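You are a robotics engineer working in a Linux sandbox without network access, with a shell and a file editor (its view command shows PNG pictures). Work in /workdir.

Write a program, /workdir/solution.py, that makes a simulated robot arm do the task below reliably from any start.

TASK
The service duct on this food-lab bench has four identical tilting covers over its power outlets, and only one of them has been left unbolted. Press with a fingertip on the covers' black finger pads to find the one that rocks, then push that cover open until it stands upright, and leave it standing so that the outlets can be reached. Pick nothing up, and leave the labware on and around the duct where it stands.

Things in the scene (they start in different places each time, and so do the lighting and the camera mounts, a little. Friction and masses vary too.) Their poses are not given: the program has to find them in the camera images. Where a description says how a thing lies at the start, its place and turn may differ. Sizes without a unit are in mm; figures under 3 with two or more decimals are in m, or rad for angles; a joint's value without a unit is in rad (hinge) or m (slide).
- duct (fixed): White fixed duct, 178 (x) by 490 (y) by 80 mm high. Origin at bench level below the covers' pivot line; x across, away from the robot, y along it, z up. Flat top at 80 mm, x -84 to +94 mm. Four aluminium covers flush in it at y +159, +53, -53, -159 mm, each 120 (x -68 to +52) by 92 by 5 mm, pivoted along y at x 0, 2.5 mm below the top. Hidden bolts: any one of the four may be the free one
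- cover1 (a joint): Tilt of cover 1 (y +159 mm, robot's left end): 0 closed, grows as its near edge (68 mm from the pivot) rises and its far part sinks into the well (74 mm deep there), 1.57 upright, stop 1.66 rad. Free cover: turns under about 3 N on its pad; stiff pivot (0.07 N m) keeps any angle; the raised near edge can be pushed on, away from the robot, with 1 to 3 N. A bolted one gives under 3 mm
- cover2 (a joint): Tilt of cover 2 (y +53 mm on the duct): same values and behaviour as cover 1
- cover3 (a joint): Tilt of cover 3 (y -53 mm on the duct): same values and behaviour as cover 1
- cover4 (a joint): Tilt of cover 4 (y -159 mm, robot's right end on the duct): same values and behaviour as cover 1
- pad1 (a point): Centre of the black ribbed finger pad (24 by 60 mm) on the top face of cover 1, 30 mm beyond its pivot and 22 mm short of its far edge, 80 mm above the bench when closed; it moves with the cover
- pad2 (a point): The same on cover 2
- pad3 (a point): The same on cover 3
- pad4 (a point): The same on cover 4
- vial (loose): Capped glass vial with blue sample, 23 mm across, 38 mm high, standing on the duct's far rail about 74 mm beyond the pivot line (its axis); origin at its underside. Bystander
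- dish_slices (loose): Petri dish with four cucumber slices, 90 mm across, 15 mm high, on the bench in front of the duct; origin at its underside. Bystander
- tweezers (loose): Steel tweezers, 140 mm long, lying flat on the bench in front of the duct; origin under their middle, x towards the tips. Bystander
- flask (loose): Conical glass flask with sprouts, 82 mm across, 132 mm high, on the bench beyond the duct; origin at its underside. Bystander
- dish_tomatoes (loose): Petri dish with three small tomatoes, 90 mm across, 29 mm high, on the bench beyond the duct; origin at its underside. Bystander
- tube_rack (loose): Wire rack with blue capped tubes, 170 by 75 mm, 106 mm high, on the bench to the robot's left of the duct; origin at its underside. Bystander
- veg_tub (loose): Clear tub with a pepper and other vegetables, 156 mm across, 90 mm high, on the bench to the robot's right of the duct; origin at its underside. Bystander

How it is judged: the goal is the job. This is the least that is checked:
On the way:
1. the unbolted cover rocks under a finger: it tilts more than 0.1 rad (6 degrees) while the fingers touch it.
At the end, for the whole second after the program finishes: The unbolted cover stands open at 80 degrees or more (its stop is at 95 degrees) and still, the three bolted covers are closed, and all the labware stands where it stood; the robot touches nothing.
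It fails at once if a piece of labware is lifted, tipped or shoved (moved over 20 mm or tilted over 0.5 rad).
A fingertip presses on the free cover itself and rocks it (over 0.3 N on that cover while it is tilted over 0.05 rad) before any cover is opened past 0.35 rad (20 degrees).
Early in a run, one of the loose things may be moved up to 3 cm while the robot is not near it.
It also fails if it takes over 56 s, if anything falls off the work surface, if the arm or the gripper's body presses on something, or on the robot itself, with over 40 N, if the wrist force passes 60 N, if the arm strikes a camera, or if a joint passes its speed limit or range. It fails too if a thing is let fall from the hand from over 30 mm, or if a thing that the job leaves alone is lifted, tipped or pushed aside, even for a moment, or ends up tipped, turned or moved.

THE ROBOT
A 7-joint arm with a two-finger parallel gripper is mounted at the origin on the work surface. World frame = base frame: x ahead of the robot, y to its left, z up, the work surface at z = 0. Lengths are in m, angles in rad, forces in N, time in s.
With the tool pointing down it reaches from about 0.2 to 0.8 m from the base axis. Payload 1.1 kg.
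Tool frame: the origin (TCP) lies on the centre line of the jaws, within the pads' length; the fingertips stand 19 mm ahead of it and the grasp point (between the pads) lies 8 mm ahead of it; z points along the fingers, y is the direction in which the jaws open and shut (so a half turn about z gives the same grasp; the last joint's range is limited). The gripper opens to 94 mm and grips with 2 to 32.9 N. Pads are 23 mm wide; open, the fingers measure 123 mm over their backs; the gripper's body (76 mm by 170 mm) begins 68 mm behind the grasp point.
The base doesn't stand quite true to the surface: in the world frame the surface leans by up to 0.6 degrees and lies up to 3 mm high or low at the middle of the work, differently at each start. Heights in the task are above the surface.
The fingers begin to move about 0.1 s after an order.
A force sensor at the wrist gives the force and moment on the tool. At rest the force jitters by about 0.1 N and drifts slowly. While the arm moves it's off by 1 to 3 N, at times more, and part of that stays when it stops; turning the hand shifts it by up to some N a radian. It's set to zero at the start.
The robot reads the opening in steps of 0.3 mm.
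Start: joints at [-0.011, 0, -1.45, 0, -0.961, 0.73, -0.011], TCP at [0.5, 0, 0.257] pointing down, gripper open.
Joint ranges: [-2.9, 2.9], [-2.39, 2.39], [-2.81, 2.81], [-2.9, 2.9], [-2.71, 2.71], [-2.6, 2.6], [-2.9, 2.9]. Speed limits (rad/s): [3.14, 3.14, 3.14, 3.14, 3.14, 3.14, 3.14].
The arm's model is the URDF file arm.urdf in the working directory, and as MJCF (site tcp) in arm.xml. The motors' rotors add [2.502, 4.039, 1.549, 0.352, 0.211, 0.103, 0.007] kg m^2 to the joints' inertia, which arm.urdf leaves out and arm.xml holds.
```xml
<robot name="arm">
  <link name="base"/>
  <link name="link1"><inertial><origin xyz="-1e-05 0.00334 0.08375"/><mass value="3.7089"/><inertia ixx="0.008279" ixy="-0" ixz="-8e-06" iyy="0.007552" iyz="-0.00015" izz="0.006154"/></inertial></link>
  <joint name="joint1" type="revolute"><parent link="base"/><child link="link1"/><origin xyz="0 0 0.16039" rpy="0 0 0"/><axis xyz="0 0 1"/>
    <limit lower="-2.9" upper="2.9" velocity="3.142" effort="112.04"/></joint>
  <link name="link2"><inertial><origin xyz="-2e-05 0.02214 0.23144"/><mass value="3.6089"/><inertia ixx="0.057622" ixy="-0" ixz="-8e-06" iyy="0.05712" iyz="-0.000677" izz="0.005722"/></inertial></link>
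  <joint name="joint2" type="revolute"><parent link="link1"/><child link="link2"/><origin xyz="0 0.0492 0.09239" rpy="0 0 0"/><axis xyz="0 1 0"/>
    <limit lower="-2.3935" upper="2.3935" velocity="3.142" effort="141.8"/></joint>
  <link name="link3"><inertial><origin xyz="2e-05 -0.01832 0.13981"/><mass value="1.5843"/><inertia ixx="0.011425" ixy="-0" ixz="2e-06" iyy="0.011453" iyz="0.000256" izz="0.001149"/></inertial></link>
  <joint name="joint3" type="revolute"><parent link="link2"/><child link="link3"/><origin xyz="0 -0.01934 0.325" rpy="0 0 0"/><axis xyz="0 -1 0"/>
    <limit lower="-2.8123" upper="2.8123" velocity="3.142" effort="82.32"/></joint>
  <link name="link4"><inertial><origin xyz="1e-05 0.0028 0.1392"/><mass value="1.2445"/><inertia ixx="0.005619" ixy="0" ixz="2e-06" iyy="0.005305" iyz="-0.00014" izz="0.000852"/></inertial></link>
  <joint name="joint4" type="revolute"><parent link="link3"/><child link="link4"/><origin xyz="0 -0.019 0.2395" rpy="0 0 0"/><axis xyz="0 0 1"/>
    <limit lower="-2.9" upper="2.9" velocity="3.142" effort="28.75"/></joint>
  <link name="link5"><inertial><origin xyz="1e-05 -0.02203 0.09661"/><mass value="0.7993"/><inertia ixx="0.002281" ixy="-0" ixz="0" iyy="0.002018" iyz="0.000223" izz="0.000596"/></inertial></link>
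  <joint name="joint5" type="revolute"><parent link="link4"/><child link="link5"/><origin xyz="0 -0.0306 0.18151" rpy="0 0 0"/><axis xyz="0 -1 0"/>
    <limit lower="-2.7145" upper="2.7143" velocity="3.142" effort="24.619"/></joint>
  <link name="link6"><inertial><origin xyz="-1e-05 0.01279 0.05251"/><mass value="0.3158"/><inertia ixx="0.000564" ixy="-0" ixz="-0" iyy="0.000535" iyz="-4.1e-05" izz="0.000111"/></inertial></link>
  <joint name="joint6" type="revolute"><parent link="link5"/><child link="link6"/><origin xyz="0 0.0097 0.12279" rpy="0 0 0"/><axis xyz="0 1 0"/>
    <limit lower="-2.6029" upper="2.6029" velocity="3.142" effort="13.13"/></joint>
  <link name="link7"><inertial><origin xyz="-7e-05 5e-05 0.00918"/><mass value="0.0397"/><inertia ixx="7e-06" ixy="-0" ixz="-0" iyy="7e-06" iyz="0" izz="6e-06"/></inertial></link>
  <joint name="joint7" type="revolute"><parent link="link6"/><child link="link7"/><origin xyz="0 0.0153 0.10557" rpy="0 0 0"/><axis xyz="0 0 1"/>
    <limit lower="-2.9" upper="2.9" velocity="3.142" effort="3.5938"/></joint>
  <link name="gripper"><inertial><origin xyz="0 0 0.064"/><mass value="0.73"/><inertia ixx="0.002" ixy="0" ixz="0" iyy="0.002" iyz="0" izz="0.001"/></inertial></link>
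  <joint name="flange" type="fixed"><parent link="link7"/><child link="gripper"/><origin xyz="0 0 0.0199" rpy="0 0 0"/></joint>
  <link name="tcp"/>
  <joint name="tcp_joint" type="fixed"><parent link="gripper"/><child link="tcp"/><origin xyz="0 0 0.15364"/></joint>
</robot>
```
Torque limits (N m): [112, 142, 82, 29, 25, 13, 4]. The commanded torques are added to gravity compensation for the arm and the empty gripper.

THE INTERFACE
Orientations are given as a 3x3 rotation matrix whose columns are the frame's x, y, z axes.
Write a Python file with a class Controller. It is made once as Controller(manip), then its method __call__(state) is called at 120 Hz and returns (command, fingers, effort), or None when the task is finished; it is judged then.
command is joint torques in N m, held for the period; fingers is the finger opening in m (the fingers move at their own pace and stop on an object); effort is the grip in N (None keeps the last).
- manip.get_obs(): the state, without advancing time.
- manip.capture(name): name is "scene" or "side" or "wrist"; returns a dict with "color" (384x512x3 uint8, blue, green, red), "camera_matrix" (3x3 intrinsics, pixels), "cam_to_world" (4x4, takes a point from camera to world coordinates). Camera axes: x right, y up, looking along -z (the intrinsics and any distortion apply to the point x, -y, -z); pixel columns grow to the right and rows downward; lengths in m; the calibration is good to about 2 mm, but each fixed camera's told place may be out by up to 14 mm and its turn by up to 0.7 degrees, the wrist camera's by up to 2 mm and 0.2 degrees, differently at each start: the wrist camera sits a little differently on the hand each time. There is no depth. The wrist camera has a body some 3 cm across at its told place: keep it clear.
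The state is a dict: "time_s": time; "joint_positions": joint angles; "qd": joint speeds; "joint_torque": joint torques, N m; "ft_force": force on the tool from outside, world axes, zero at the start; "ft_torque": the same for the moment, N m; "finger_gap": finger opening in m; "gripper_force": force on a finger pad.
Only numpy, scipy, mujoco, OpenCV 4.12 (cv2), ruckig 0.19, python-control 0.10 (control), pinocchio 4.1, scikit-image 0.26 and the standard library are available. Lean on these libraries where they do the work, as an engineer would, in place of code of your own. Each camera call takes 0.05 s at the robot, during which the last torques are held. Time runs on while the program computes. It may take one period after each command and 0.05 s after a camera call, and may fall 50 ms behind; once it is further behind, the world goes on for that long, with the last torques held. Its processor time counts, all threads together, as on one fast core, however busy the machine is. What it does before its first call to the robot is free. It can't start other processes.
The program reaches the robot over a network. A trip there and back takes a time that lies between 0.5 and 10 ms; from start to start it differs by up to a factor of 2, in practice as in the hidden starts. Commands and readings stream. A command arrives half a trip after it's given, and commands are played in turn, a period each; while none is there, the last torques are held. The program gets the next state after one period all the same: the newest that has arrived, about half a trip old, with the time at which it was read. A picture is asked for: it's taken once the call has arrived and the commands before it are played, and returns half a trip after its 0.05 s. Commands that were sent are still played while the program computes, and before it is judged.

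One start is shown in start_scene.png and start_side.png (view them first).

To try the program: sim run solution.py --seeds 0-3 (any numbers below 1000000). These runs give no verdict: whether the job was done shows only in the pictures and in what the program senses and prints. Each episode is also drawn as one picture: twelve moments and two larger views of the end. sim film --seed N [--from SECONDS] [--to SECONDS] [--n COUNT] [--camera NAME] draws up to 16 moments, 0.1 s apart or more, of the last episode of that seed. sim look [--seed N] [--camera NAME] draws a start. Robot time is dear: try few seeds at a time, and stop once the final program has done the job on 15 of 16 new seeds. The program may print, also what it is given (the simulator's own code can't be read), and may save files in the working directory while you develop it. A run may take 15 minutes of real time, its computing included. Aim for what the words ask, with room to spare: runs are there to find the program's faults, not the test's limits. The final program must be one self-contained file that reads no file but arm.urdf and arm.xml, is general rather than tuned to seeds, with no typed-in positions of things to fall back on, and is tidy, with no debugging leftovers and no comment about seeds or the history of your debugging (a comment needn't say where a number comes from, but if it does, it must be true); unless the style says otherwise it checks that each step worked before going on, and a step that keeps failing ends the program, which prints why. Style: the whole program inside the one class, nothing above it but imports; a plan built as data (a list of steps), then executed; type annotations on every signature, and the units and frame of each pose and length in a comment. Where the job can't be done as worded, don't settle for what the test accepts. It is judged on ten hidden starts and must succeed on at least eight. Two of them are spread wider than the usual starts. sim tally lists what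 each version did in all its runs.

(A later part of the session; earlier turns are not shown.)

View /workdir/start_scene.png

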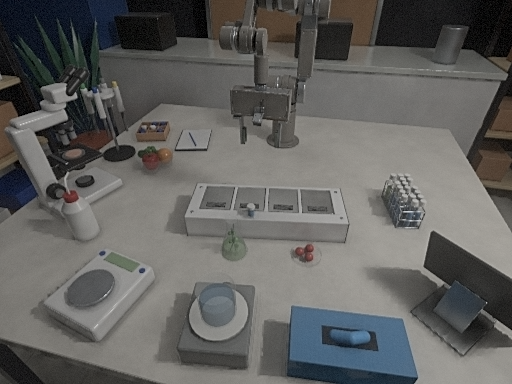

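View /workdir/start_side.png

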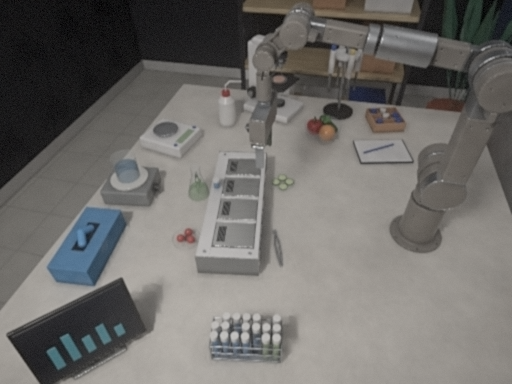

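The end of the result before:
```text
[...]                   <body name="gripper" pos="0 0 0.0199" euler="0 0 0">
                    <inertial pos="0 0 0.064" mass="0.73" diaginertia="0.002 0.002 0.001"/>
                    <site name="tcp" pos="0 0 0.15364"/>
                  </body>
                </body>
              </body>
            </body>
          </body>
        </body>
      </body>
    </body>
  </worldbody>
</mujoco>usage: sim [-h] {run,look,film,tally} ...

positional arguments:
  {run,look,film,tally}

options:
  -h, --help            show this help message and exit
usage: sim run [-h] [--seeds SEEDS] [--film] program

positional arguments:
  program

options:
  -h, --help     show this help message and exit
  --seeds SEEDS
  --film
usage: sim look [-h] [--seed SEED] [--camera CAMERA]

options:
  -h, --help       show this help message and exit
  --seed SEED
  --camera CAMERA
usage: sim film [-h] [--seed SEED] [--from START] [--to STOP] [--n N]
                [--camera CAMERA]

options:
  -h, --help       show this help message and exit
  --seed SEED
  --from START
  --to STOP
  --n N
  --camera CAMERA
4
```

```bash
cd /workdir; sim look --seed 0 --camera wrist; sim look --seed 1 --camera side; sim look --seed 2 --camera scene; ls pics; cat arm.urdf | head -5; python3 -c "import mujoco,cv2;print(mujoco.__version__,cv2.__version__)"
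```

```text
picture: /workdir/pics/look_1.png
picture: /workdir/pics/look_2.png
picture: /workdir/pics/look_3.png
look_1.png
look_2.png
look_3.png
<robot name="arm">
  <link name="base"/>
  <link name="link1"><inertial><origin xyz="-1e-05 0.00334 0.08375"/><mass value="3.7089"/><inertia ixx="0.008279" ixy="-0" ixz="-8e-06" iyy="0.007552" iyz="-0.00015" izz="0.006154"/></inertial></link>
  <joint name="joint1" type="revolute"><parent link="base"/><child link="link1"/><origin xyz="0 0 0.16039" rpy="0 0 0"/><axis xyz="0 0 1"/>
    <limit lower="-2.9" upper="2.9" velocity="3.142" effort="112.04"/></joint>
3.10.0 4.12.0
```

View /workdir/pics/look_1.png

View /workdir/pics/look_2.png

View /workdir/pics/look_3.png

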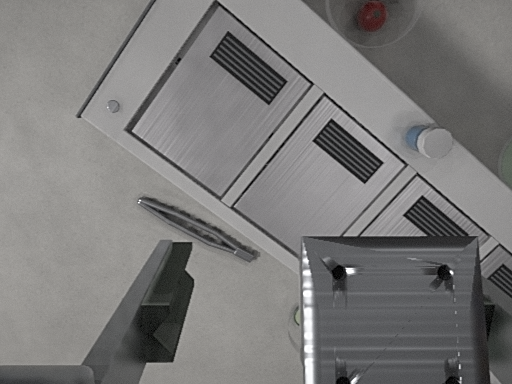

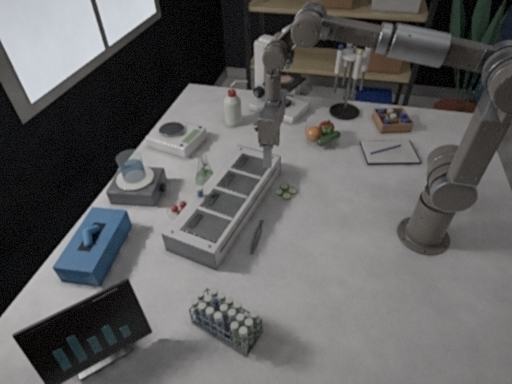

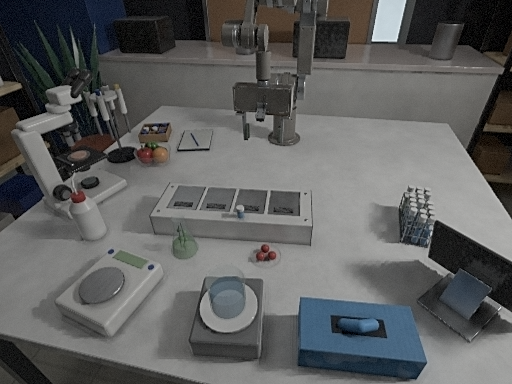

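```bash
mkdir -p /workdir/dev; cd /workdir; cat > dev/probe.py <<'E'
import numpy as np, mujoco, cv2, pickle, time
from scipy.spatial.transform import Rotation as Rot
class Controller:
    def __init__(s, manip):
        s.manip=manip; s.m=mujoco.MjModel.from_xml_path('arm.xml'); s.d=mujoco.MjData(s.m)
        s.g=s.run(); s.qr=None; s.I=np.zeros(7); s.f=0.094; s.log=[]; s.shots=[]
    def fk(s,q):
        s.d.qpos[:]=q; mujoco.mj_kinematics(s.m,s.d); mujoco.mj_comPos(s.m,s.d)
        J=np.zeros((6,7)); mujoco.mj_jacSite(s.m,s.d,J[:3],J[3:],0)
        return s.d.site_xpos[0].copy(), s.d.site_xmat[0].reshape(3,3).copy(), J
    def ik(s,p,R,q):
        q=q.copy()
        for i in range(100):
            a,B,J=s.fk(q); e=np.r_[p-a,Rot.from_matrix(R@B.T).as_rotvec()]
            q+=0.5*J.T@np.linalg.solve(J@J.T+1e-4*np.eye(6),e)
        return q
    def tau(s,q,v,a):
        st=s.st; s.fk(st['joint_positions']); mujoco.mj_crb(s.m,s.d); M=np.zeros((7,7))
        for i in range(7): mujoco.mj_mulM(s.m,s.d,M[i],np.eye(7)[i])
        e=q-st['joint_positions']; w=20
        s.I+=e/120
        t=M@(a+w*w*e+2*.9*w*(v-st['qd'])+w*w*3*s.I)
        s.log.append(np.r_[st['time_s'],q,st['joint_positions'],st['qd'],t,st['ft_force'],st['joint_torque'],v,a])
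        return t
    def move(s,q1,T):
        q0=s.qr; n=int(T*120)
        for i in range(1,n+1):
            u=i/n; yield s.tau(q0+(q1-q0)*(10*u**3-15*u**4+6*u**5),(q1-q0)*(30*u**2-60*u**3+30*u**4)/T,(q1-q0)*(60*u-180*u**2+120*u**3)/T/T)
        s.qr=q1
    def shot(s,names):
        for n in names:
            c=s.manip.capture(n); p,R,_=s.fk(s.st['joint_positions']); c.update(p=p,R=R,name=n,gap=s.st['finger_gap']); s.shots.append(c)
            yield from s.move(s.qr,.2)
    def run(s):
        s.qr=np.array(s.st['joint_positions']); p,R,_=s.fk(s.qr); print(p,R,s.st)
        yield from s.move(s.qr,.1)
        yield from s.shot(['wrist','scene','side'])
        s.f=0
        yield from s.move(s.qr,1.2)
        yield from s.shot(['wrist','scene','side'])
        for P in ([.45,0,.45],[.5,0,.38]):
            yield from s.move(s.ik(np.array(P),R,s.qr),1.5)
            yield from s.move(s.qr,.5)
            yield from s.shot(['wrist'])
        pickle.dump((s.shots,np.array(s.log)),open('dev/probe_%d.pkl'%time.time(),'wb'))
    def __call__(s,st):
        s.st=st; t=next(s.g,None)
        return None if t is None else (t,s.f,20.)
E
sim run dev/probe.py --seeds 0; ls dev
```

```text
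seed 0: ran (8.61 s)
  peaks (forces smoothed over 0.04 s; joint_speed as a share of its limit): {'wrist_N': 0.69, 'joint_speed': 0.15}
  printed:
    [4.99598925e-01 4.96901530e-05 2.56696300e-01] [[-9.99998434e-01  1.41277485e-06 -1.77002567e-03]
     [ 1.21172126e-06  9.99999994e-01  1.13589019e-04]
     [ 1.77002582e-03  1.13586696e-04 -9.99998427e-01]] {'time_s': 0.0, 'joint_positions': array([-1.05015374e-02,  9.68958217e-04, -1.45148926e+00,  9.56844604e-05,
           -9.61320829e-01,  7.29584724e-01, -1.04888443e-02]), 'qd': array([-7.39659068e-04, -3.06587408e-04, -6.10368350e-04, -2.39106187e-05,
            3.48928654e-04,  1.13346729e-03,  1.12336075e-04]), 'joint_torque': array([-9.35513469e-02, -1.57293946e+01,  1.57812773e+01, -4.60302157e-01,
            1.35863218e+00, -7.70338060e-03,  4.44032058e-03]), 'ft_force': array([0., 0., 0.]), 'ft_torque': array([-0.0026153 , -0.00169168, -0.00393383]), 'gripper_force': 0.0, 'finger_gap': 0.094053}
seed 0 drawn, picture: /workdir/pics/film_1_0.png
1 run
probe.py
probe_1799214704.pkl
```

```bash
cd /workdir; cat > dev/v.py <<'E'
import pickle,glob,numpy as np,cv2
np.set_printoptions(precision=4,suppress=True,linewidth=150)
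sh,L=pickle.load(open(sorted(glob.glob('dev/probe_*.pkl'))[-1],'rb'))
for c in sh:
    print(c['name'],c['camera_matrix'].ravel(),list(c.keys()),c['gap']);T=np.eye(4);T[:3,:3]=c['R'];T[:3,3]=c['p']
    print(np.linalg.inv(T)@c['cam_to_world'] if c['name']=='wrist' else c['cam_to_world'])
w=[c['color'] for c in sh if c['name']=='wrist']
cv2.imwrite('dev/a.png',cv2.resize(np.vstack([np.hstack(w[:2]),np.hstack(w[2:])]),None,fx=1.5,fy=1.5))
o=[cv2.resize(c['color'][60:190,190:330],None,fx=5,fy=5,interpolation=cv2.INTER_CUBIC) for c in sh if c['name']!='wrist']
cv2.imwrite('dev/b.png',np.vstack([np.hstack(o[:2]),np.hstack(o[2:])]))
for r in L[::25]: print('%.2f'%r[0],(r[1:8]-r[8:15])*1e3,r[22:29].round(2),r[29:32].round(2))
E
python3 dev/v.py
```

View /workdir/dev/a.png

View /workdir/dev/b.png

```text
wrist [370.2118   0.     249.8484   0.     370.2118 192.5584   0.       0.       1.    ] ['color', 'camera_matrix', 'cam_to_world', 'p', 'R', 'name', 'gap'] 0.094053
[[ 0.0006 -0.9601 -0.2795 -0.0769]
 [-1.     -0.0007  0.0002  0.0207]
 [-0.0004  0.2795 -0.9601 -0.1334]
 [ 0.      0.      0.      1.    ]]
scene [304.5886   0.     255.624    0.     304.5886 192.7911   0.       0.       1.    ] ['color', 'camera_matrix', 'cam_to_world', 'p', 'R', 'name', 'gap'] 0.094053
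[[-0.2126 -0.5865  0.7816  1.3384]
 [ 0.977  -0.1425  0.1588  0.1678]
 [ 0.0182  0.7973  0.6033  0.6992]
 [ 0.      0.      0.      1.    ]]
side [368.1254   0.     255.4437   0.     368.1254 191.836    0.       0.       1.    ] ['color', 'camera_matrix', 'cam_to_world', 'p', 'R', 'name', 'gap'] 0.094053
[[-0.9611  0.202  -0.1885  0.3199]
 [-0.2757 -0.6561  0.7025  0.8464]
 [ 0.0182  0.7271  0.6863  0.9016]
 [ 0.      0.      0.      1.    ]]
wrist [370.2118   0.     249.8484   0.     370.2118 192.5584   0.       0.       1.    ] ['color', 'camera_matrix', 'cam_to_world', 'p', 'R', 'name', 'gap'] 0.000321
[[ 0.0006 -0.9601 -0.2795 -0.0769]
 [-1.     -0.0007  0.0002  0.0207]
 [-0.0004  0.2795 -0.9601 -0.1335]
 [ 0.      0.      0.      1.    ]]
scene [304.5886   0.     255.624    0.     304.5886 192.7911   0.       0.       1.    ] ['color', 'camera_matrix', 'cam_to_world', 'p', 'R', 'name', 'gap'] 0.000321
[[-0.2126 -0.5865  0.7816  1.3384]
 [ 0.977  -0.1425  0.1588  0.1678]
 [ 0.0182  0.7973  0.6033  0.6992]
 [ 0.      0.      0.      1.    ]]
side [368.1254   0.     255.4437   0.     368.1254 191.836    0.       0.       1.    ] ['color', 'camera_matrix', 'cam_to_world', 'p', 'R', 'name', 'gap'] 0.000321
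[[-0.9611  0.202  -0.1885  0.3199]
 [-0.2757 -0.6561  0.7025  0.8464]
 [ 0.0182  0.7271  0.6863  0.9016]
 [ 0.      0.      0.      1.    ]]
wrist [370.2118   0.     249.8484   0.     370.2118 192.5584   0.       0.       1.    ] ['color', 'camera_matrix', 'cam_to_world', 'p', 'R', 'name', 'gap'] 0.000321
[[ 0.0006 -0.9601 -0.2795 -0.0769]
 [-1.     -0.0007  0.0002  0.0207]
 [-0.0004  0.2795 -0.9601 -0.1334]
 [ 0.      0.      0.      1.    ]]
wrist [370.2118   0.     249.8484   0.     370.2118 192.5584   0.       0.       1.    ] ['color', 'camera_matrix', 'cam_to_world', 'p', 'R', 'name', 'gap'] 0.000321
[[ 0.0006 -0.9601 -0.2795 -0.0769]
 [-1.     -0.0007  0.0002  0.0207]
 [-0.0004  0.2795 -0.9601 -0.1335]
 [ 0.      0.      0.      1.    ]]
0.00 [0. 0. 0. 0. 0. 0. 0.] [ 0.09  0.04  0.04  0.    0.   -0.01 -0.  ] [0. 0. 0.]
0.26 [-0.0086 -0.0182  0.0248 -0.0084  0.0148 -0.0234  0.01  ] [-0.02 -0.06  0.05 -0.01  0.01 -0.   -0.  ] [-0.08  0.1  -0.07]
0.52 [-0.0071 -0.0232  0.0154  0.0038  0.0103 -0.0197  0.0111] [-0.03 -0.13  0.07 -0.    0.01 -0.    0.  ] [ 0.06 -0.08 -0.15]
0.78 [-0.005  -0.0019  0.0315  0.0035  0.0116 -0.0247  0.0165] [ 0.03 -0.14  0.07 -0.    0.01 -0.    0.  ] [-0.11 -0.05 -0.16]
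0.98 [ 0.0054 -0.0125  0.0394  0.0034  0.0057 -0.0158  0.01  ] [-0.06 -0.09  0.11 -0.   -0.   -0.    0.  ] [-0.05 -0.   -0.11]
1.19 [-0.0009 -0.0145  0.0252 -0.0031  0.0131 -0.0242  0.0017] [ 0.01 -0.1   0.1  -0.    0.01 -0.    0.  ] [-0.15 -0.09 -0.09]
1.40 [ 0.0046 -0.0252  0.0272  0.0095  0.0028 -0.0295  0.0068] [ 0.04 -0.14  0.14  0.01  0.01 -0.01  0.  ] [-0.01  0.03 -0.2 ]
1.61 [-0.0065 -0.0145  0.0251 -0.0009  0.0066 -0.0213  0.0108] [-0.01 -0.31  0.17  0.01  0.01 -0.01  0.  ] [-0.01  0.05 -0.08]
1.82 [-0.016  -0.0061  0.0309 -0.0097  0.0043 -0.0229  0.0151] [ 0.01 -0.15  0.19  0.01  0.02 -0.01  0.  ] [-0.   -0.05 -0.17]
2.02 [-0.0019 -0.0189  0.0204 -0.0018  0.0027 -0.0239  0.0153] [-0.07 -0.33  0.24 -0.    0.03 -0.01  0.  ] [-0.12  0.09 -0.14]
2.28 [-0.0018 -0.0172  0.0225 -0.0024  0.0025 -0.018   0.0103] [-0.05 -0.23  0.18 -0.    0.02 -0.01  0.  ] [-0.09 -0.1  -0.15]
2.55 [-0.0026 -0.017   0.0234 -0.0019  0.007  -0.0116  0.0067] [-0.04 -0.24  0.24 -0.01  0.01 -0.01  0.  ] [-0.02 -0.03 -0.27]
2.81 [ 0.0037 -0.0252  0.0179 -0.0038  0.0013 -0.0165  0.0108] [-0.09 -0.3   0.33 -0.01  0.02 -0.01  0.  ] [ 0.01  0.08 -0.08]
3.02 [-0.0359 -1.3908  5.0003  0.0005 -2.4839  7.3997 -0.0101] [ -0.05 -10.59   9.45  -0.12  -0.55   1.     0.  ] [-0.87 -1.39  0.23]
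3.23 [-0.194  -2.5104  4.0814  0.0198 -9.5794  8.4575 -0.1606] [ -0.43 -11.83   9.17  -0.13  -1.45   0.98  -0.  ] [ 0.02 -1.41 -0.35]
3.43 [-0.4587 -1.045   2.2944 -0.0004 -5.6189  3.8829 -0.4234] [ -1.05 -11.02   8.49  -0.16  -1.42   0.96  -0.  ] [-0.08  0.26  1.32]
3.64 [-0.7879 -0.2687  1.0343  0.0024 -2.2902  1.3284 -0.7405] [-1.92 -9.9   6.98 -0.19 -1.42  0.89 -0.  ] [-1.4  -0.19 -2.23]
3.85 [-1.0622  0.0341  0.0723  0.03   -0.4543 -0.2554 -1.0185] [-3.   -8.9   5.4  -0.22 -1.36  0.78 -0.01] [ 1.23 -0.15  0.33]
4.06 [-1.2372  0.0549 -0.6765  0.0334  0.491  -1.0998 -1.1671] [-3.98 -8.57  4.51 -0.24 -1.3   0.72 -0.01] [ 0.05 -0.31  1.05]
4.27 [-1.2721 -0.0407 -0.9026  0.0296  0.7    -1.2619 -1.2064] [-4.93 -9.76  5.67 -0.3  -1.29  0.77 -0.01] [ 0.1   0.01 -0.12]
4.47 [-1.2762 -0.0504 -0.8897  0.0242  0.6941 -1.246  -1.2172] [-5.8  -9.9   5.62 -0.34 -1.24  0.74 -0.01] [ 0.13  0.29 -0.4 ]
4.68 [-1.2803 -0.0391 -0.8868  0.0252  0.6849 -1.2483 -1.2168] [-6.8  -9.54  5.15 -0.38 -1.2   0.69 -0.01] [-0.05  0.05 -0.15]
4.94 [-1.2666 -0.0383 -0.8782  0.0242  0.7021 -1.2366 -1.2272] [-7.77 -9.51  4.75 -0.43 -1.15  0.64 -0.02] [ 0.15  0.11 -0.23]
5.15 [-1.267   0.1827 -1.0865  0.0198  0.8627 -1.5119 -1.2122] [-8.82 -6.4   3.04 -0.45 -1.03  0.5  -0.02] [ 0.02  0.14 -0.35]
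5.36 [-1.2065  4.8587 -5.6938  0.0331  4.5729 -7.3097 -1.138 ] [-9.76 14.63 -7.68 -0.31 -0.24 -0.41 -0.02] [-0.07  0.19  0.4 ]
5.57 [ -0.9986   3.7946  -6.5933   0.0259  14.4318 -13.1493  -0.949 ] [-10.31  11.54  -6.91  -0.37   1.63  -0.92  -0.02] [-0.96 -0.66  0.87]
5.78 [-0.7286  1.6261 -3.2093  0.0175 10.3456 -5.771  -0.6593] [-10.82  10.43  -6.43  -0.41   1.36  -0.82  -0.02] [ 0.1  -1.07  0.32]
5.98 [-0.4264  0.6939 -1.3098  0.0248  4.4365 -2.3353 -0.3836] [-11.     9.64  -6.07  -0.44   1.3   -0.78  -0.02] [0.84 0.34 0.72]
6.19 [ 1.3297  0.2919 -0.4188  0.0112  1.6226 -0.9398 -0.1609] [-8.46  9.19 -5.82 -0.32  1.27 -0.76 -0.02] [-0.23 -0.44  0.08]
6.40 [ 1.4189  0.0983 -0.0274  0.0041  0.4177 -0.2663 -0.071 ] [-7.33  9.17 -5.75 -0.27  1.27 -0.76 -0.02] [-0.15  0.08 -0.43]
6.61 [ 1.4316 -0.0107  0.075   0.0074  0.0204 -0.0161 -0.0533] [-6.22 10.08 -6.13 -0.19  1.29 -0.78 -0.02] [-0.1   0.19 -0.1 ]
6.82 [ 1.4375 -0.0136  0.0706  0.0106 -0.0493  0.0047 -0.0557] [-5.1  10.09 -6.13 -0.13  1.29 -0.79 -0.02] [-0.05  0.15 -0.05]
7.03 [ 1.4275 -0.0169  0.0697  0.016  -0.0375 -0.0007 -0.0591] [-3.91  9.88 -6.09 -0.07  1.29 -0.79 -0.02] [-0.07  0.15 -0.04]
7.28 [ 1.4303 -0.0175  0.072   0.0148 -0.0467 -0.0025 -0.0641] [-2.73  9.83 -5.97 -0.    1.29 -0.79 -0.02] [-0.06  0.2   0.09]
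```

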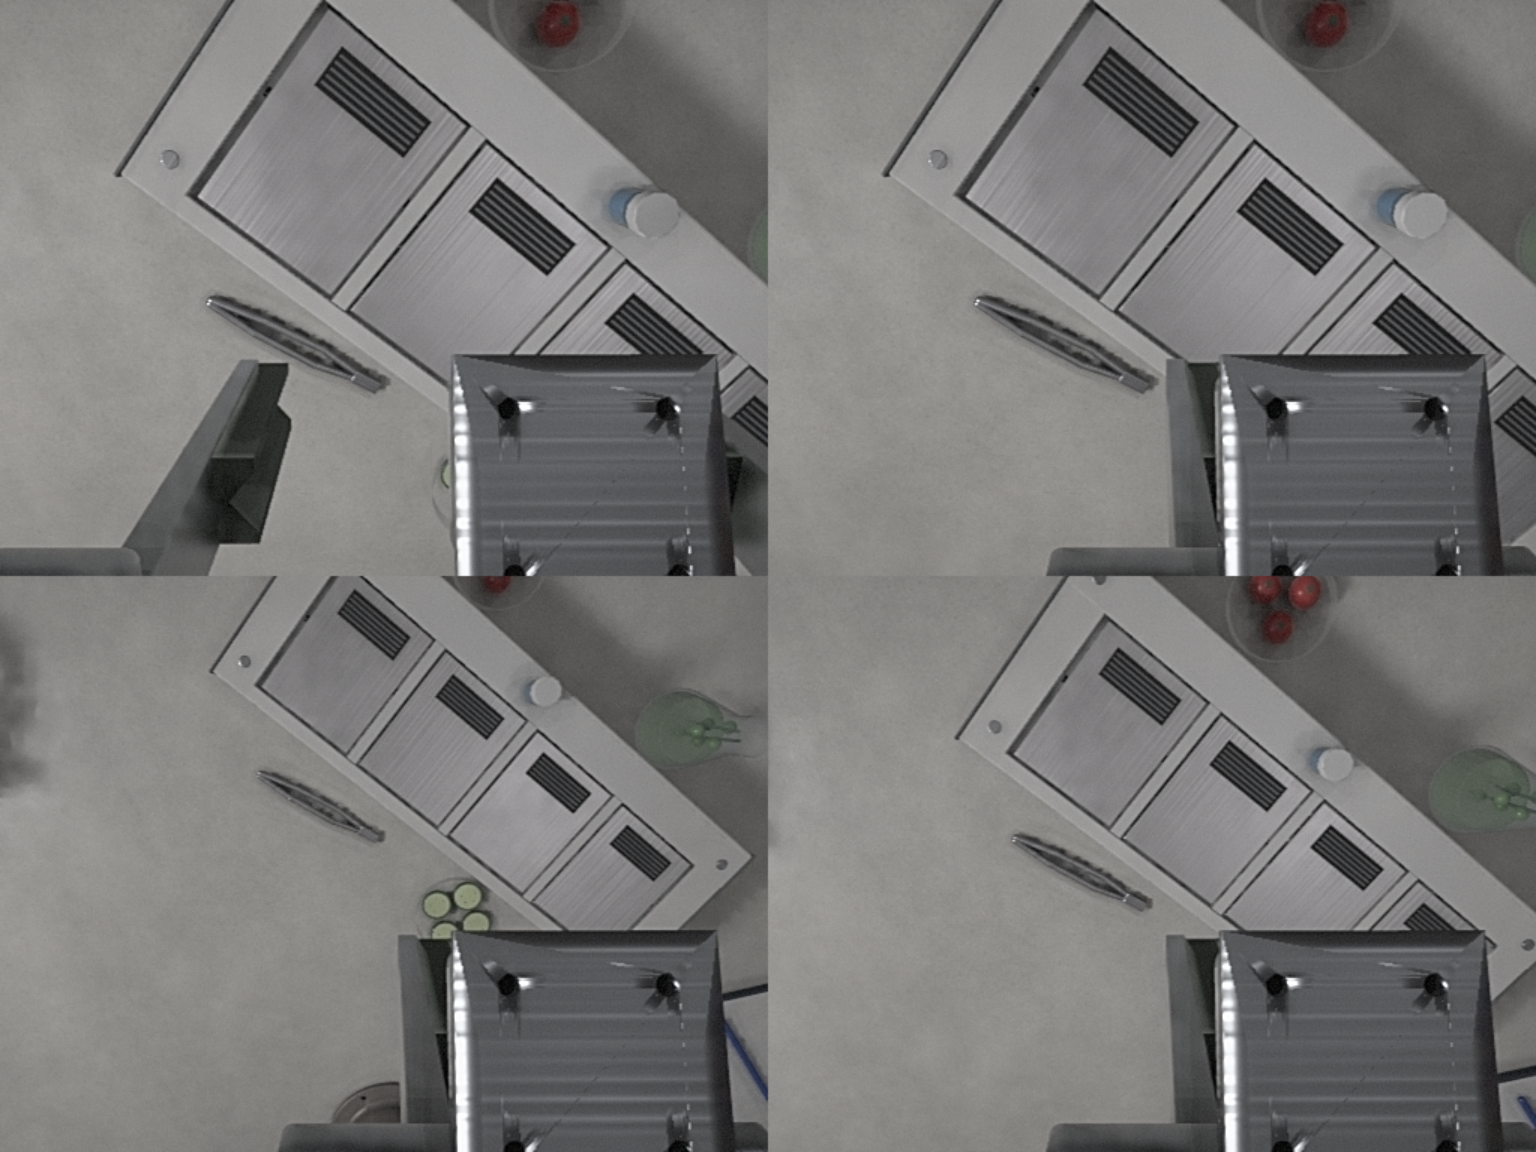

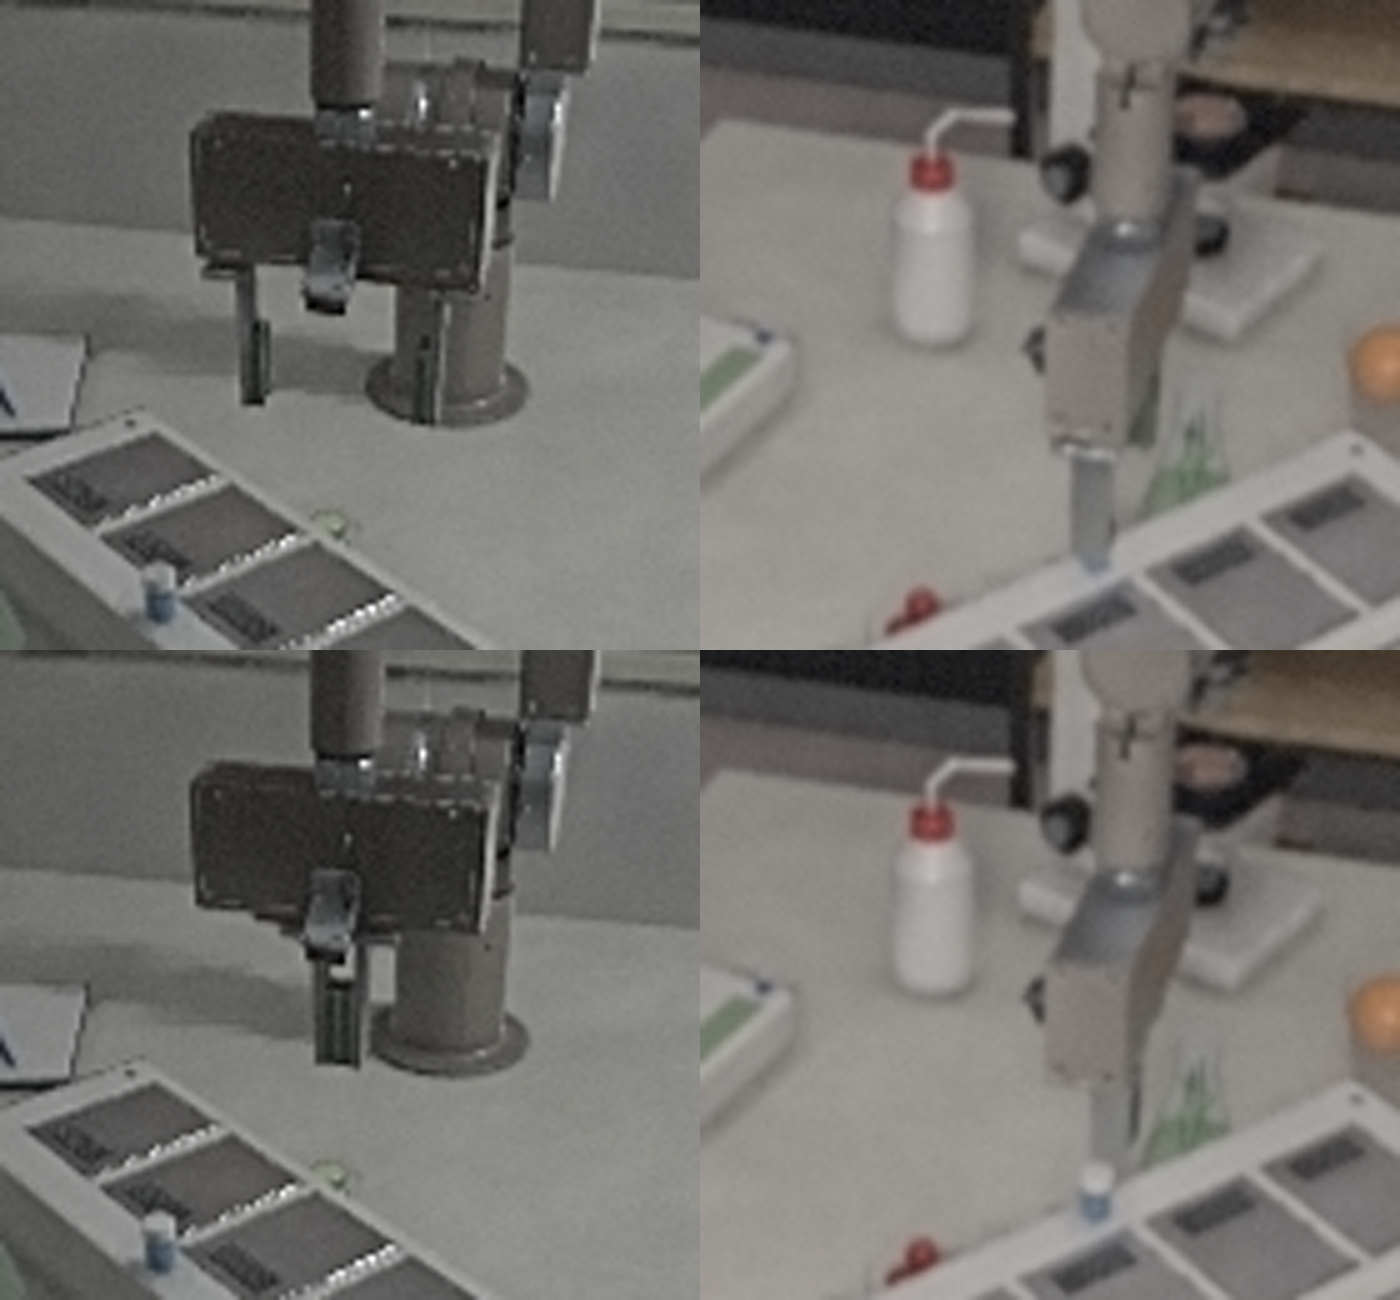

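```bash
cd /workdir; cat > dev/v2.py <<'E'
import pickle,glob,numpy as np,cv2,mujoco
np.set_printoptions(precision=3,suppress=True,linewidth=170)
sh,L=pickle.load(open(sorted(glob.glob('dev/probe_*.pkl'))[-1],'rb'))
m=mujoco.MjModel.from_xml_path('arm.xml');d=mujoco.MjData(m)
for r in L[325::15]:
    d.qpos[:]=r[8:15];d.qvel[:]=0;mujoco.mj_forward(m,d);g=d.qfrc_bias.copy()
    M=np.zeros(7);mujoco.mj_mulM(m,d,M,r[46:53])
    print('%.2f'%r[0],r[15:22].round(2),(r[22:29]-M).round(2),(r[32:39]-g).round(2))
out=[]
for c in [c for c in sh if c['name']=='wrist'][1:]:
    T=np.linalg.inv(c['cam_to_world']@np.diag([1,-1,-1,1]));P=c['camera_matrix']@T[:3]
    A=np.array([[0,-.001,.85],[-.001,0,.3],[0,0,.08],[0,0,1]])
    out.append(cv2.warpPerspective(c['color'],P@A,(600,500),flags=cv2.WARP_INVERSE_MAP|cv2.INTER_LINEAR))
cv2.imwrite('dev/a.png',np.hstack(out))
E
python3 dev/v2.py
```

View /workdir/dev/a.png

```text
3.02 [-0.   -0.    0.09  0.    0.    0.   -0.  ] [-0.05 -9.29  7.49 -0.1  -0.56  0.92  0.  ] [-0.2  -9.87  9.19 -0.15 -0.46  0.9  -0.  ]
3.14 [-0.   -0.04  0.23 -0.   -0.02  0.21  0.  ] [ -0.2  -11.13   7.19  -0.11  -1.57   0.93  -0.  ] [ -0.37 -12.69   9.18  -0.16  -1.52   0.96   0.  ]
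3.27 [-0.   -0.06  0.34 -0.   -0.11  0.31  0.  ] [ -0.53 -10.47   7.31  -0.12  -1.43   0.9   -0.  ] [ -0.57 -11.5    8.97  -0.17  -1.41   0.93  -0.  ]
3.39 [ 0.   -0.07  0.42 -0.   -0.14  0.37  0.  ] [ -0.94 -10.32   7.59  -0.14  -1.41   0.91  -0.  ] [ -1.05 -11.26   8.64  -0.18  -1.39   0.92  -0.01]
3.52 [ 0.   -0.07  0.45  0.   -0.15  0.4   0.  ] [ -1.47 -10.43   7.7   -0.17  -1.42   0.92  -0.  ] [ -1.49 -10.67   7.91  -0.2   -1.4    0.9   -0.  ]
3.64 [-0.   -0.07  0.44  0.   -0.14  0.38 -0.  ] [ -1.93 -10.37   7.65  -0.2   -1.42   0.93  -0.  ] [-2.   -9.89  7.02 -0.21 -1.4   0.86 -0.  ]
3.77 [ 0.   -0.06  0.38  0.   -0.12  0.33 -0.  ] [ -2.65 -10.21   7.44  -0.23  -1.4    0.91  -0.  ] [-2.65 -9.18  6.06 -0.23 -1.37  0.81 -0.  ]
3.89 [-0.   -0.04  0.29 -0.   -0.09  0.25 -0.  ] [ -3.15 -10.16   7.05  -0.24  -1.37   0.87  -0.01] [-3.23 -8.92  5.33 -0.25 -1.33  0.76 -0.01]
4.02 [ 0.   -0.02  0.17 -0.   -0.05  0.15 -0.  ] [ -3.77 -10.17   6.63  -0.26  -1.33   0.84  -0.01] [-3.81 -8.48  4.73 -0.25 -1.29  0.71 -0.01]
4.14 [ 0.   -0.01  0.07 -0.   -0.02  0.06  0.  ] [-4.38 -9.92  6.26 -0.28 -1.31  0.81 -0.01] [-4.38 -8.74  4.76 -0.27 -1.28  0.71 -0.01]
4.27 [ 0.  0.  0. -0. -0.  0. -0.] [ -4.93 -10.1    6.13  -0.3   -1.3    0.8   -0.01] [-4.92 -9.51  5.6  -0.32 -1.27  0.76 -0.01]
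4.39 [-0.  0.  0.  0.  0.  0.  0.] [-5.44 -9.87  5.8  -0.34 -1.26  0.76 -0.01] [-5.54 -9.86  5.8  -0.34 -1.26  0.75 -0.01]
4.52 [ 0. -0. -0. -0. -0. -0. -0.] [-6.1  -9.77  5.6  -0.35 -1.23  0.73 -0.01] [-6.06 -9.8   5.59 -0.35 -1.22  0.72 -0.02]
4.64 [-0. -0. -0.  0.  0. -0.  0.] [-6.65 -9.71  5.28 -0.38 -1.21  0.7  -0.01] [-6.77 -9.77  5.27 -0.41 -1.2   0.69 -0.01]
4.77 [ 0. -0.  0.  0.  0.  0. -0.] [-7.24 -9.54  4.96 -0.41 -1.19  0.67 -0.01] [-7.25 -9.6   4.99 -0.42 -1.17  0.66 -0.01]
4.94 [-0. -0. -0.  0. -0.  0.  0.] [-7.77 -9.51  4.75 -0.43 -1.15  0.64 -0.02] [-7.8  -9.37  4.68 -0.43 -1.14  0.64 -0.02]
5.07 [ 0.  0.  0. -0. -0.  0. -0.] [-8.44 -9.41  4.42 -0.46 -1.13  0.61 -0.02] [-8.47 -9.42  4.42 -0.45 -1.13  0.61 -0.01]
5.19 [ 0.  0. -0. -0. -0. -0. -0.] [-9.13 -4.77  2.23 -0.45 -0.97  0.43 -0.02] [-9.07 -4.39  2.1  -0.46 -0.95  0.41 -0.02]
5.32 [ 0.  0. -0.  0.  0. -0.  0.] [-9.66 10.14 -4.3  -0.37 -0.51 -0.11 -0.02] [-9.63 10.46 -4.36 -0.37 -0.5  -0.13 -0.02]
5.44 [ 0.    0.07 -0.05  0.    0.   -0.   -0.  ] [-10.06  11.63  -7.11  -0.35   0.55  -0.95  -0.02] [-10.16  12.81  -7.68  -0.35   0.51  -0.94  -0.02]
5.57 [-0.    0.1  -0.09 -0.    0.03 -0.14 -0.  ] [-10.31  10.52  -6.48  -0.38   1.6   -0.88  -0.02] [-10.37  11.21  -6.82  -0.37   1.63  -0.92  -0.02]
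5.69 [-0.    0.11 -0.11 -0.    0.11 -0.15  0.  ] [-10.62  10.3   -6.4   -0.4    1.41  -0.82  -0.02] [-10.72  10.67  -6.58  -0.41   1.44  -0.85  -0.02]
5.82 [-0.    0.11 -0.11  0.    0.11 -0.14 -0.  ] [-10.8   10.36  -6.41  -0.42   1.35  -0.82  -0.02] [-10.92  10.42  -6.38  -0.44   1.36  -0.81  -0.02]
5.94 [-0.    0.1  -0.1  -0.    0.09 -0.12 -0.  ] [-10.98  10.54  -6.44  -0.43   1.34  -0.82  -0.02] [-11.14   9.91  -6.14  -0.45   1.33  -0.8   -0.02]
6.07 [-0.01  0.08 -0.08  0.    0.07 -0.1  -0.  ] [-8.52 10.31 -6.4  -0.31  1.33 -0.82 -0.02] [-8.72  9.44 -5.93 -0.35  1.32 -0.79 -0.02]
6.19 [-0.    0.06 -0.05  0.    0.05 -0.07  0.  ] [-8.46 10.54 -6.4  -0.31  1.31 -0.81 -0.02] [-8.54  9.03 -5.69 -0.34  1.31 -0.77 -0.02]
6.32 [-0.    0.03 -0.03  0.    0.03 -0.04  0.  ] [-7.78 10.24 -6.21 -0.28  1.3  -0.8  -0.02] [-7.95  8.98 -5.65 -0.3   1.29 -0.76 -0.02]
6.44 [ 0.    0.01 -0.01  0.    0.01 -0.01  0.  ] [-7.16 10.18 -6.16 -0.25  1.3  -0.79 -0.02] [-7.2   9.34 -5.76 -0.26  1.28 -0.77 -0.03]
6.57 [ 0.  0. -0. -0.  0. -0. -0.] [-6.44 10.1  -6.06 -0.21  1.29 -0.79 -0.02] [-6.59 10.1  -6.09 -0.22  1.29 -0.8  -0.03]
6.69 [ 0.  0.  0.  0. -0.  0. -0.] [-5.84 10.01 -6.14 -0.18  1.29 -0.79 -0.02] [-5.91 10.02 -6.05 -0.19  1.3  -0.8  -0.02]
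6.82 [ 0. -0.  0. -0. -0. -0.  0.] [-5.1  10.09 -6.13 -0.13  1.29 -0.79 -0.02] [-5.15 10.12 -6.13 -0.16  1.3  -0.8  -0.02]
6.94 [ 0.  0. -0. -0. -0.  0. -0.] [-4.37 10.   -6.06 -0.1   1.29 -0.79 -0.02] [-4.52  9.99 -6.1  -0.13  1.29 -0.8  -0.02]
7.12 [ 0. -0. -0.  0.  0.  0. -0.] [-3.72 10.2  -6.07 -0.07  1.29 -0.79 -0.02] [-3.86 10.1  -6.08 -0.08  1.3  -0.8  -0.03]
7.24 [ 0. -0.  0. -0. -0. -0. -0.] [-3.1  10.07 -6.09 -0.02  1.29 -0.79 -0.02] [-3.12 10.02 -5.98 -0.04  1.3  -0.8  -0.02]
```

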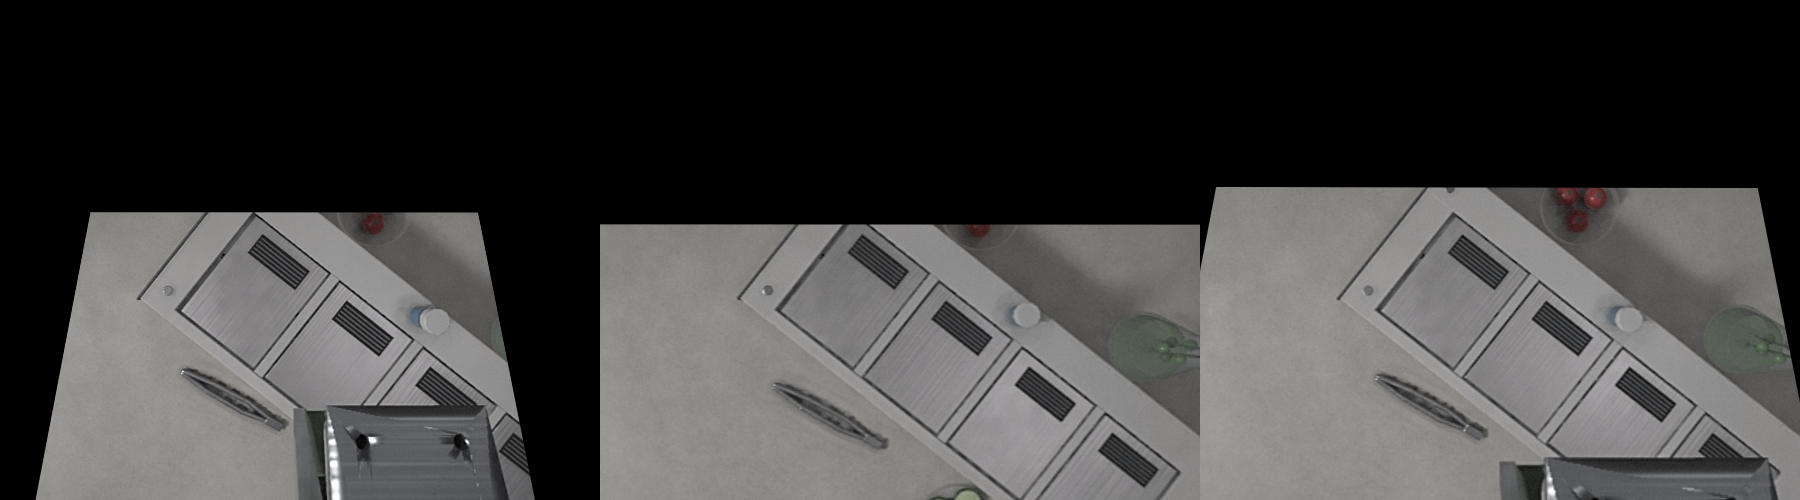

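```bash
cd /workdir; cat > solution.py <<'E'
from collections import deque
from typing import Any, Callable, Generator, Optional

import cv2
import mujoco
import numpy as np
import ruckig
from scipy.optimize import least_squares
from scipy.spatial.transform import Rotation


class Controller:
    """Finds the unbolted duct cover by pressing on the pads, then pushes it upright."""

    Action = Generator[np.ndarray, None, Any]
    DT = 1 / 120

    DUCT_TOP = 0.080
    PIVOT_DEPTH = 0.0025
    COVER_Y = np.array([0.159, 0.053, -0.053, -0.159])
    COVER_NEAR, COVER_FAR, COVER_WIDTH, COVER_THICKNESS = -0.068, 0.052, 0.092, 0.005
    PAD_X, PAD_SIZE = 0.030, (0.024, 0.060)

    TIP_AHEAD = 0.019
    TIP_HALF_WIDTH = 0.0115
    GRIP = 20.0

    BANDWIDTH, DAMPING, INTEGRAL_RATE = 22.0, 0.85, 4.0
    FRICTION = np.array([7.0, 8.0, 5.0, 0.3, 1.05, 0.62, 0.03])
    TORQUE_LIMIT = np.array([112.0, 142.0, 82.0, 28.0, 24.0, 13.0, 3.5])

    def __init__(self, manip: Any) -> None:
        self.manip = manip
        self.model = mujoco.MjModel.from_xml_path("arm.xml")
        self.data = mujoco.MjData(self.model)
        self.state = manip.get_obs()
        self.q_home = np.array(self.state["joint_positions"])
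        self.q_ref, self.qd_ref = self.q_home.copy(), np.zeros(7)
        self.integral = np.zeros(7)
        self.forces = deque(maxlen=5)
        self.tip, rot, _ = self._kinematics(self.q_ref)
        self.yaw = float(np.arctan2(-rot[0, 1], rot[1, 1]))
        self.duct_origin, self.duct_yaw = np.zeros(3), 0.0
        self.program = self._run()

    def __call__(self, state: dict) -> Optional[tuple]:
        self.state = state
        self.forces.append(np.array(state["ft_force"]))
        torque = next(self.program, None)
        return None if torque is None else (torque, 0.0, self.GRIP)

    def _run(self) -> Action:
        yield from self._move(np.array([0.55, 0, 0.50]), 0.0)
        pads = self._detect_pads((yield from self._photograph()), self.DUCT_TOP)
        print(np.round(pads, 4))
        self.duct_yaw = float(np.median(pads[:, 2]))
        self.duct_origin = np.append(pads[:, :2].mean(0), self.DUCT_TOP) - self._turn(self.duct_yaw) @ [self.PAD_X, 0, 0]
        for _ in range(2):
            yield from self._move(self._world([-0.047, -0.02, 0.21]), self.duct_yaw)
            shot = yield from self._photograph()
            pads = self._detect_pads(shot, self.duct_origin[2])
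            print(np.round(pads, 4))
            self._fit_duct(shot, pads)
            print(self.duct_origin, self.duct_yaw)
        for y in self.COVER_Y:
            yield from self._move(self._world([0.0335, y, 0.03]), self.duct_yaw)
            yield from self._move(self._world([0.0335, y, 0.006]), self.duct_yaw, 0.1)
            yield from self._hold(0.25)
            self.mark = 1
            def path(s):
                return self._world([0.0335 - 0.003 * s * s, y, 0.006 - 0.020 * s]), self.duct_yaw
            ok = yield from self._follow(path, 0.020, 0.012, 10.0)
            self.mark = 0
            print(y, ok, self._local(self._kinematics(self.state["joint_positions"])[0]))
            yield from self._move(self._world([0.0335, y, 0.03]), self.duct_yaw, 0.1)
            if ok:
                break
        yield from self._move(self._world([0.0335, y, 0.07]), self.duct_yaw)
        for p in ([0.0, y, 0.10], [-0.09, y, 0.10]):
            yield from self._move(self._world(p), self.duct_yaw)
            yield from self._photograph()
        yield from self._move(self._world([-0.09, y, 0.015]), self.duct_yaw, 0.15)
        yield from self._move(self._world(self._push_point(0.45, y)), self.duct_yaw, 0.05)
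        yield from self._hold(0.25)
        self.mark = 2
        ok = yield from self._follow(lambda s: (self._world(self._push_point(0.45 + s * (np.pi / 2 - 0.45), y)), self.duct_yaw), 0.076, 0.025, 10.0)
        yield from self._hold(0.3)
        self.mark = 0
        print(ok, self._local(self._kinematics(self.state["joint_positions"])[0]))
        yield from self._move(self._world([-0.04, y, 0.055]), self.duct_yaw, 0.1)
        yield from self._move(self._world([-0.04, y, 0.11]), self.duct_yaw)
        for p in ([-0.077, y, 0.11], [-0.02, y, 0.11], [0.03, y, 0.11], [-0.13, y, 0.11]):
            yield from self._move(self._world(p), self.duct_yaw)
            yield from self._photograph()

    def _push_point(self, tilt, y):
        edge = self._on_cover(tilt, np.array([[self.COVER_NEAR, y, -self.PIVOT_DEPTH]]))[0]
        return np.array([edge[0] - self.TIP_HALF_WIDTH, y, max(edge[2] - 0.012, 0.012)])

    def _on_cover(self, tilt, points):
        return Rotation.from_euler("y", tilt).apply(points) - [0, 0, self.PIVOT_DEPTH]

    @staticmethod
    def _turn(yaw: float) -> np.ndarray:
        return Rotation.from_euler("z", yaw).as_matrix()

    def _world(self, point):
        return self.duct_origin + np.asarray(point) @ self._turn(self.duct_yaw).T

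    def _local(self, point):
        return (point - self.duct_origin) @ self._turn(self.duct_yaw)

    def _photograph(self) -> Action:
        yield from self._hold(0.3)
        shot = self.manip.capture("wrist")
        extrinsics = np.linalg.inv(shot["cam_to_world"] @ np.diag([1.0, -1.0, -1.0, 1.0]))
        grey = cv2.cvtColor(shot["color"], cv2.COLOR_BGR2GRAY).astype(np.float32)
        return grey, shot["camera_matrix"] @ extrinsics[:3]

    @staticmethod
    def _project(camera, points):
        pixels = points @ camera[:, :3].T + camera[:, 3]
        return pixels[..., :2] / pixels[..., 2:]

    def _detect_pads(self, shot, height):
        grey, camera = shot
        size, step = 700, 0.001
        plane = camera @ np.array([[1, 0, 0], [0, 1, 0], [0, 0, height], [0, 0, 1.0]])
        middle = np.linalg.solve(plane, [grey.shape[1] / 2, grey.shape[0] / 3, 1])
        corner = middle[:2] / middle[2] - size * step / 2
        grid = np.array([[step, 0, corner[0]], [0, step, corner[1]], [0, 0, 1]])
        view = cv2.warpPerspective(grey, plane @ grid, (size, size), flags=cv2.INTER_LINEAR | cv2.WARP_INVERSE_MAP)
        view = cv2.morphologyEx(view, cv2.MORPH_OPEN, cv2.getStructuringElement(cv2.MORPH_ELLIPSE, (5, 5)))
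        view = cv2.morphologyEx(view, cv2.MORPH_CLOSE, cv2.getStructuringElement(cv2.MORPH_ELLIPSE, (7, 7)))
        shade = view / (cv2.morphologyEx(view, cv2.MORPH_CLOSE, np.ones((41, 41), np.uint8)) + 1)
        found = []
        for level in (0.35, 0.45, 0.55, 0.65, 0.75, 0.85):
            contours, _ = cv2.findContours((shade < level).astype(np.uint8), cv2.RETR_LIST, cv2.CHAIN_APPROX_NONE)
            for contour in contours:
                m = cv2.moments(contour)
                if m["m00"] < 500:
                    continue
                spread, axes = np.linalg.eigh(np.array([[m["mu20"], m["mu11"]], [m["mu11"], m["mu02"]]]) / m["m00"])
                misfit = np.abs((np.sqrt(12 * spread) + 1) * step - self.PAD_SIZE).max()
                if misfit < 0.005:
                    centre = corner + step * np.array([m["m10"], m["m01"]]) / m["m00"]
                    across = axes[:, 0] * np.copysign(1, axes[0, 0])
                    found.append((misfit, *centre, np.arctan2(across[1], across[0])))
        pads = []
        for _, *pad in sorted(found):
            if all(np.hypot(pad[0] - other[0], pad[1] - other[1]) > self.PAD_SIZE[0] for other in pads):
                pads.append(pad)
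        return np.array(pads).reshape(-1, 3)

    def _fit_duct(self, shot, pads):
        camera = shot[1]
        seen = np.column_stack([pads[:, :2], np.full(len(pads), self.duct_origin[2])])
        pixels = self._project(camera, seen[np.argsort(-self._local(seen)[:, 1])])
        model = np.column_stack([np.full(4, self.PAD_X), self.COVER_Y, np.zeros(4)])
        def residual(pose):
            return (self._project(camera, pose[:3] + model @ self._turn(pose[3]).T) - pixels).ravel()
        fit = least_squares(residual, np.append(self.duct_origin, self.duct_yaw), method="lm")
        print("res", fit.fun.round(2))
        self.duct_origin, self.duct_yaw = fit.x[:3], float(fit.x[3])

    def _move(self, tip, yaw, speed=0.3, force_limit=15.0):
        start, start_yaw = self.tip.copy(), self.yaw
        length = max(np.linalg.norm(tip - start), 0.25 * abs(yaw - start_yaw), 1e-4)
        return (yield from self._follow(lambda s: (start + s * (tip - start), start_yaw + s * (yaw - start_yaw)), length, speed, force_limit))

    def _follow(self, path, length, speed, force_limit):
        limits = ruckig.InputParameter(1)
        limits.target_position = [length]
        limits.max_velocity, limits.max_acceleration, limits.max_jerk = [speed], [0.8], [6.0]
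        timing = ruckig.Trajectory(1)
        ruckig.Ruckig(1).calculate(limits, timing)
        tare = np.mean(self.forces, axis=0)
        for t in np.arange(self.DT, timing.duration + self.DT, self.DT):
            if np.linalg.norm(np.mean(self.forces, axis=0) - tare) > force_limit:
                self.qd_ref = np.zeros(7)
                return False
            self.tip, self.yaw = path(timing.at_time(min(t, timing.duration))[0][0] / length)
            yield self._servo()
        return True

    def _hold(self, seconds):
        for _ in range(round(seconds / self.DT)):
            yield self._servo()

    def _kinematics(self, q):
        self.data.qpos[:] = q
        mujoco.mj_kinematics(self.model, self.data)
        mujoco.mj_comPos(self.model, self.data)
        site = self.model.site("tcp")
        rot = self.data.site_xmat[site.id].reshape(3, 3).copy()
        tip = self.data.site_xpos[site.id] + self.TIP_AHEAD * rot[:, 2]
        jacobian = np.zeros((6, 7))
        mujoco.mj_jac(self.model, self.data, jacobian[:3], jacobian[3:], tip, site.bodyid[0])
        return tip, rot, jacobian

    def _servo(self):
        wanted = self._turn(self.yaw) @ np.diag([-1.0, 1.0, -1.0])
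        q = self.q_ref.copy()
        for _ in range(2):
            tip, rot, jacobian = self._kinematics(q)
            miss = np.append(self.tip - tip, Rotation.from_matrix(wanted @ rot.T).as_rotvec())
            q += jacobian.T @ np.linalg.solve(jacobian @ jacobian.T + 1e-4 * np.eye(6), miss)
        qd = np.clip((q - self.q_ref) / self.DT, -2.0, 2.0)
        qdd = np.clip((qd - self.qd_ref) / self.DT, -6.0, 6.0)
        self.q_ref, self.qd_ref = self.q_ref + qd * self.DT, qd
        error = self.q_ref - self.state["joint_positions"]
        self.integral = np.clip(self.integral + self.INTEGRAL_RATE * error * self.DT, -0.01, 0.01)
        w = self.BANDWIDTH
        acceleration = qdd + w * w * (error + self.integral) + 2 * self.DAMPING * w * (qd - self.state["qd"])
        torque = np.zeros(7)
        mujoco.mj_makeM(self.model, self.data)
        mujoco.mj_mulM(self.model, self.data, torque, acceleration)
        torque += self.FRICTION * np.tanh((qd + 4.0 * error) / 0.006)
        return np.clip(torque, -self.TORQUE_LIMIT, self.TORQUE_LIMIT)
E
cat > dev/wrap.txt <<'E'


import pickle, time
_Base = Controller
class _M:
    def __init__(s, m, o): s.m=m; s.o=o
    def get_obs(s): return s.m.get_obs()
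    def capture(s, n):
        c=s.m.capture(n); o=s.o
        o.shots.append(dict(c, origin=o.duct_origin.copy(), yaw=o.duct_yaw, t=o.state['time_s'], tip=o.tip.copy(), cover=getattr(o,'cover_y',None))); return c
class Controller(_Base):
    def __init__(s, manip):
        s.shots=[]; s.log=[]; s.mark=0
        super().__init__(_M(manip,s))
    def __call__(s, st):
        r=super().__call__(st)
        tip,rot,_=s._kinematics(st['joint_positions'])
        s.log.append(np.r_[st['time_s'],s.mark,s.tip,tip,st['ft_force'],s.q_ref-st['joint_positions'],st['joint_positions'],r[0] if r else np.zeros(7),st['qd']])
        if r is None:
            fn='dev/run_%d.pkl'%(time.time()*10); print(fn)
            pickle.dump((s.shots,np.array(s.log),s.duct_origin,s.duct_yaw),open(fn,'wb'))
        return r
E
cat solution.py dev/wrap.txt > dev/rec.py; time sim run dev/rec.py --seeds 0; python3 -c "import matplotlib"
```

```text
seed 0: ran (23.8 s)
  peaks (forces smoothed over 0.04 s; joint_speed as a share of its limit): {'wrist_N': 4.93, 'joint_speed': 0.4}
  printed:
    [[ 0.5877  0.0222 -0.6757]
     [ 0.5216 -0.0613 -0.6765]
     [ 0.4556 -0.1447 -0.6797]
     [ 0.3066 -0.1325 -1.1808]]
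    [[ 0.523  -0.0609 -0.675 ]
     [ 0.3904 -0.228  -0.6744]
     [ 0.4566 -0.1445 -0.6766]
     [ 0.5895  0.0231 -0.6727]]
    res [ 0.17 -0.02 -0.17  0.02 -0.16 -0.03  0.17  0.03]
    [ 0.46622274 -0.0837251   0.08270605] -0.6705460843030958
    [[ 0.5886  0.0225 -0.6778]
     [ 0.5225 -0.061  -0.6745]
     [ 0.3912 -0.2268 -0.6733]
     [ 0.4567 -0.144  -0.6743]]
    res [ 0.27 -0.03 -0.32  0.   -0.17 -0.01  0.22  0.03]
    [ 0.46621985 -0.08370558  0.08269369] -0.6699669857886539
    0.159 True [ 0.03065425  0.15884156 -0.01390683]
    True [-0.01410311  0.15882874  0.05346212]
    dev/run_17992148726.pkl
seed 0 drawn, picture: /workdir/pics/film_2_0.png
1 run

real	0m24.513s
user	0m0.021s
sys	0m0.017s
```

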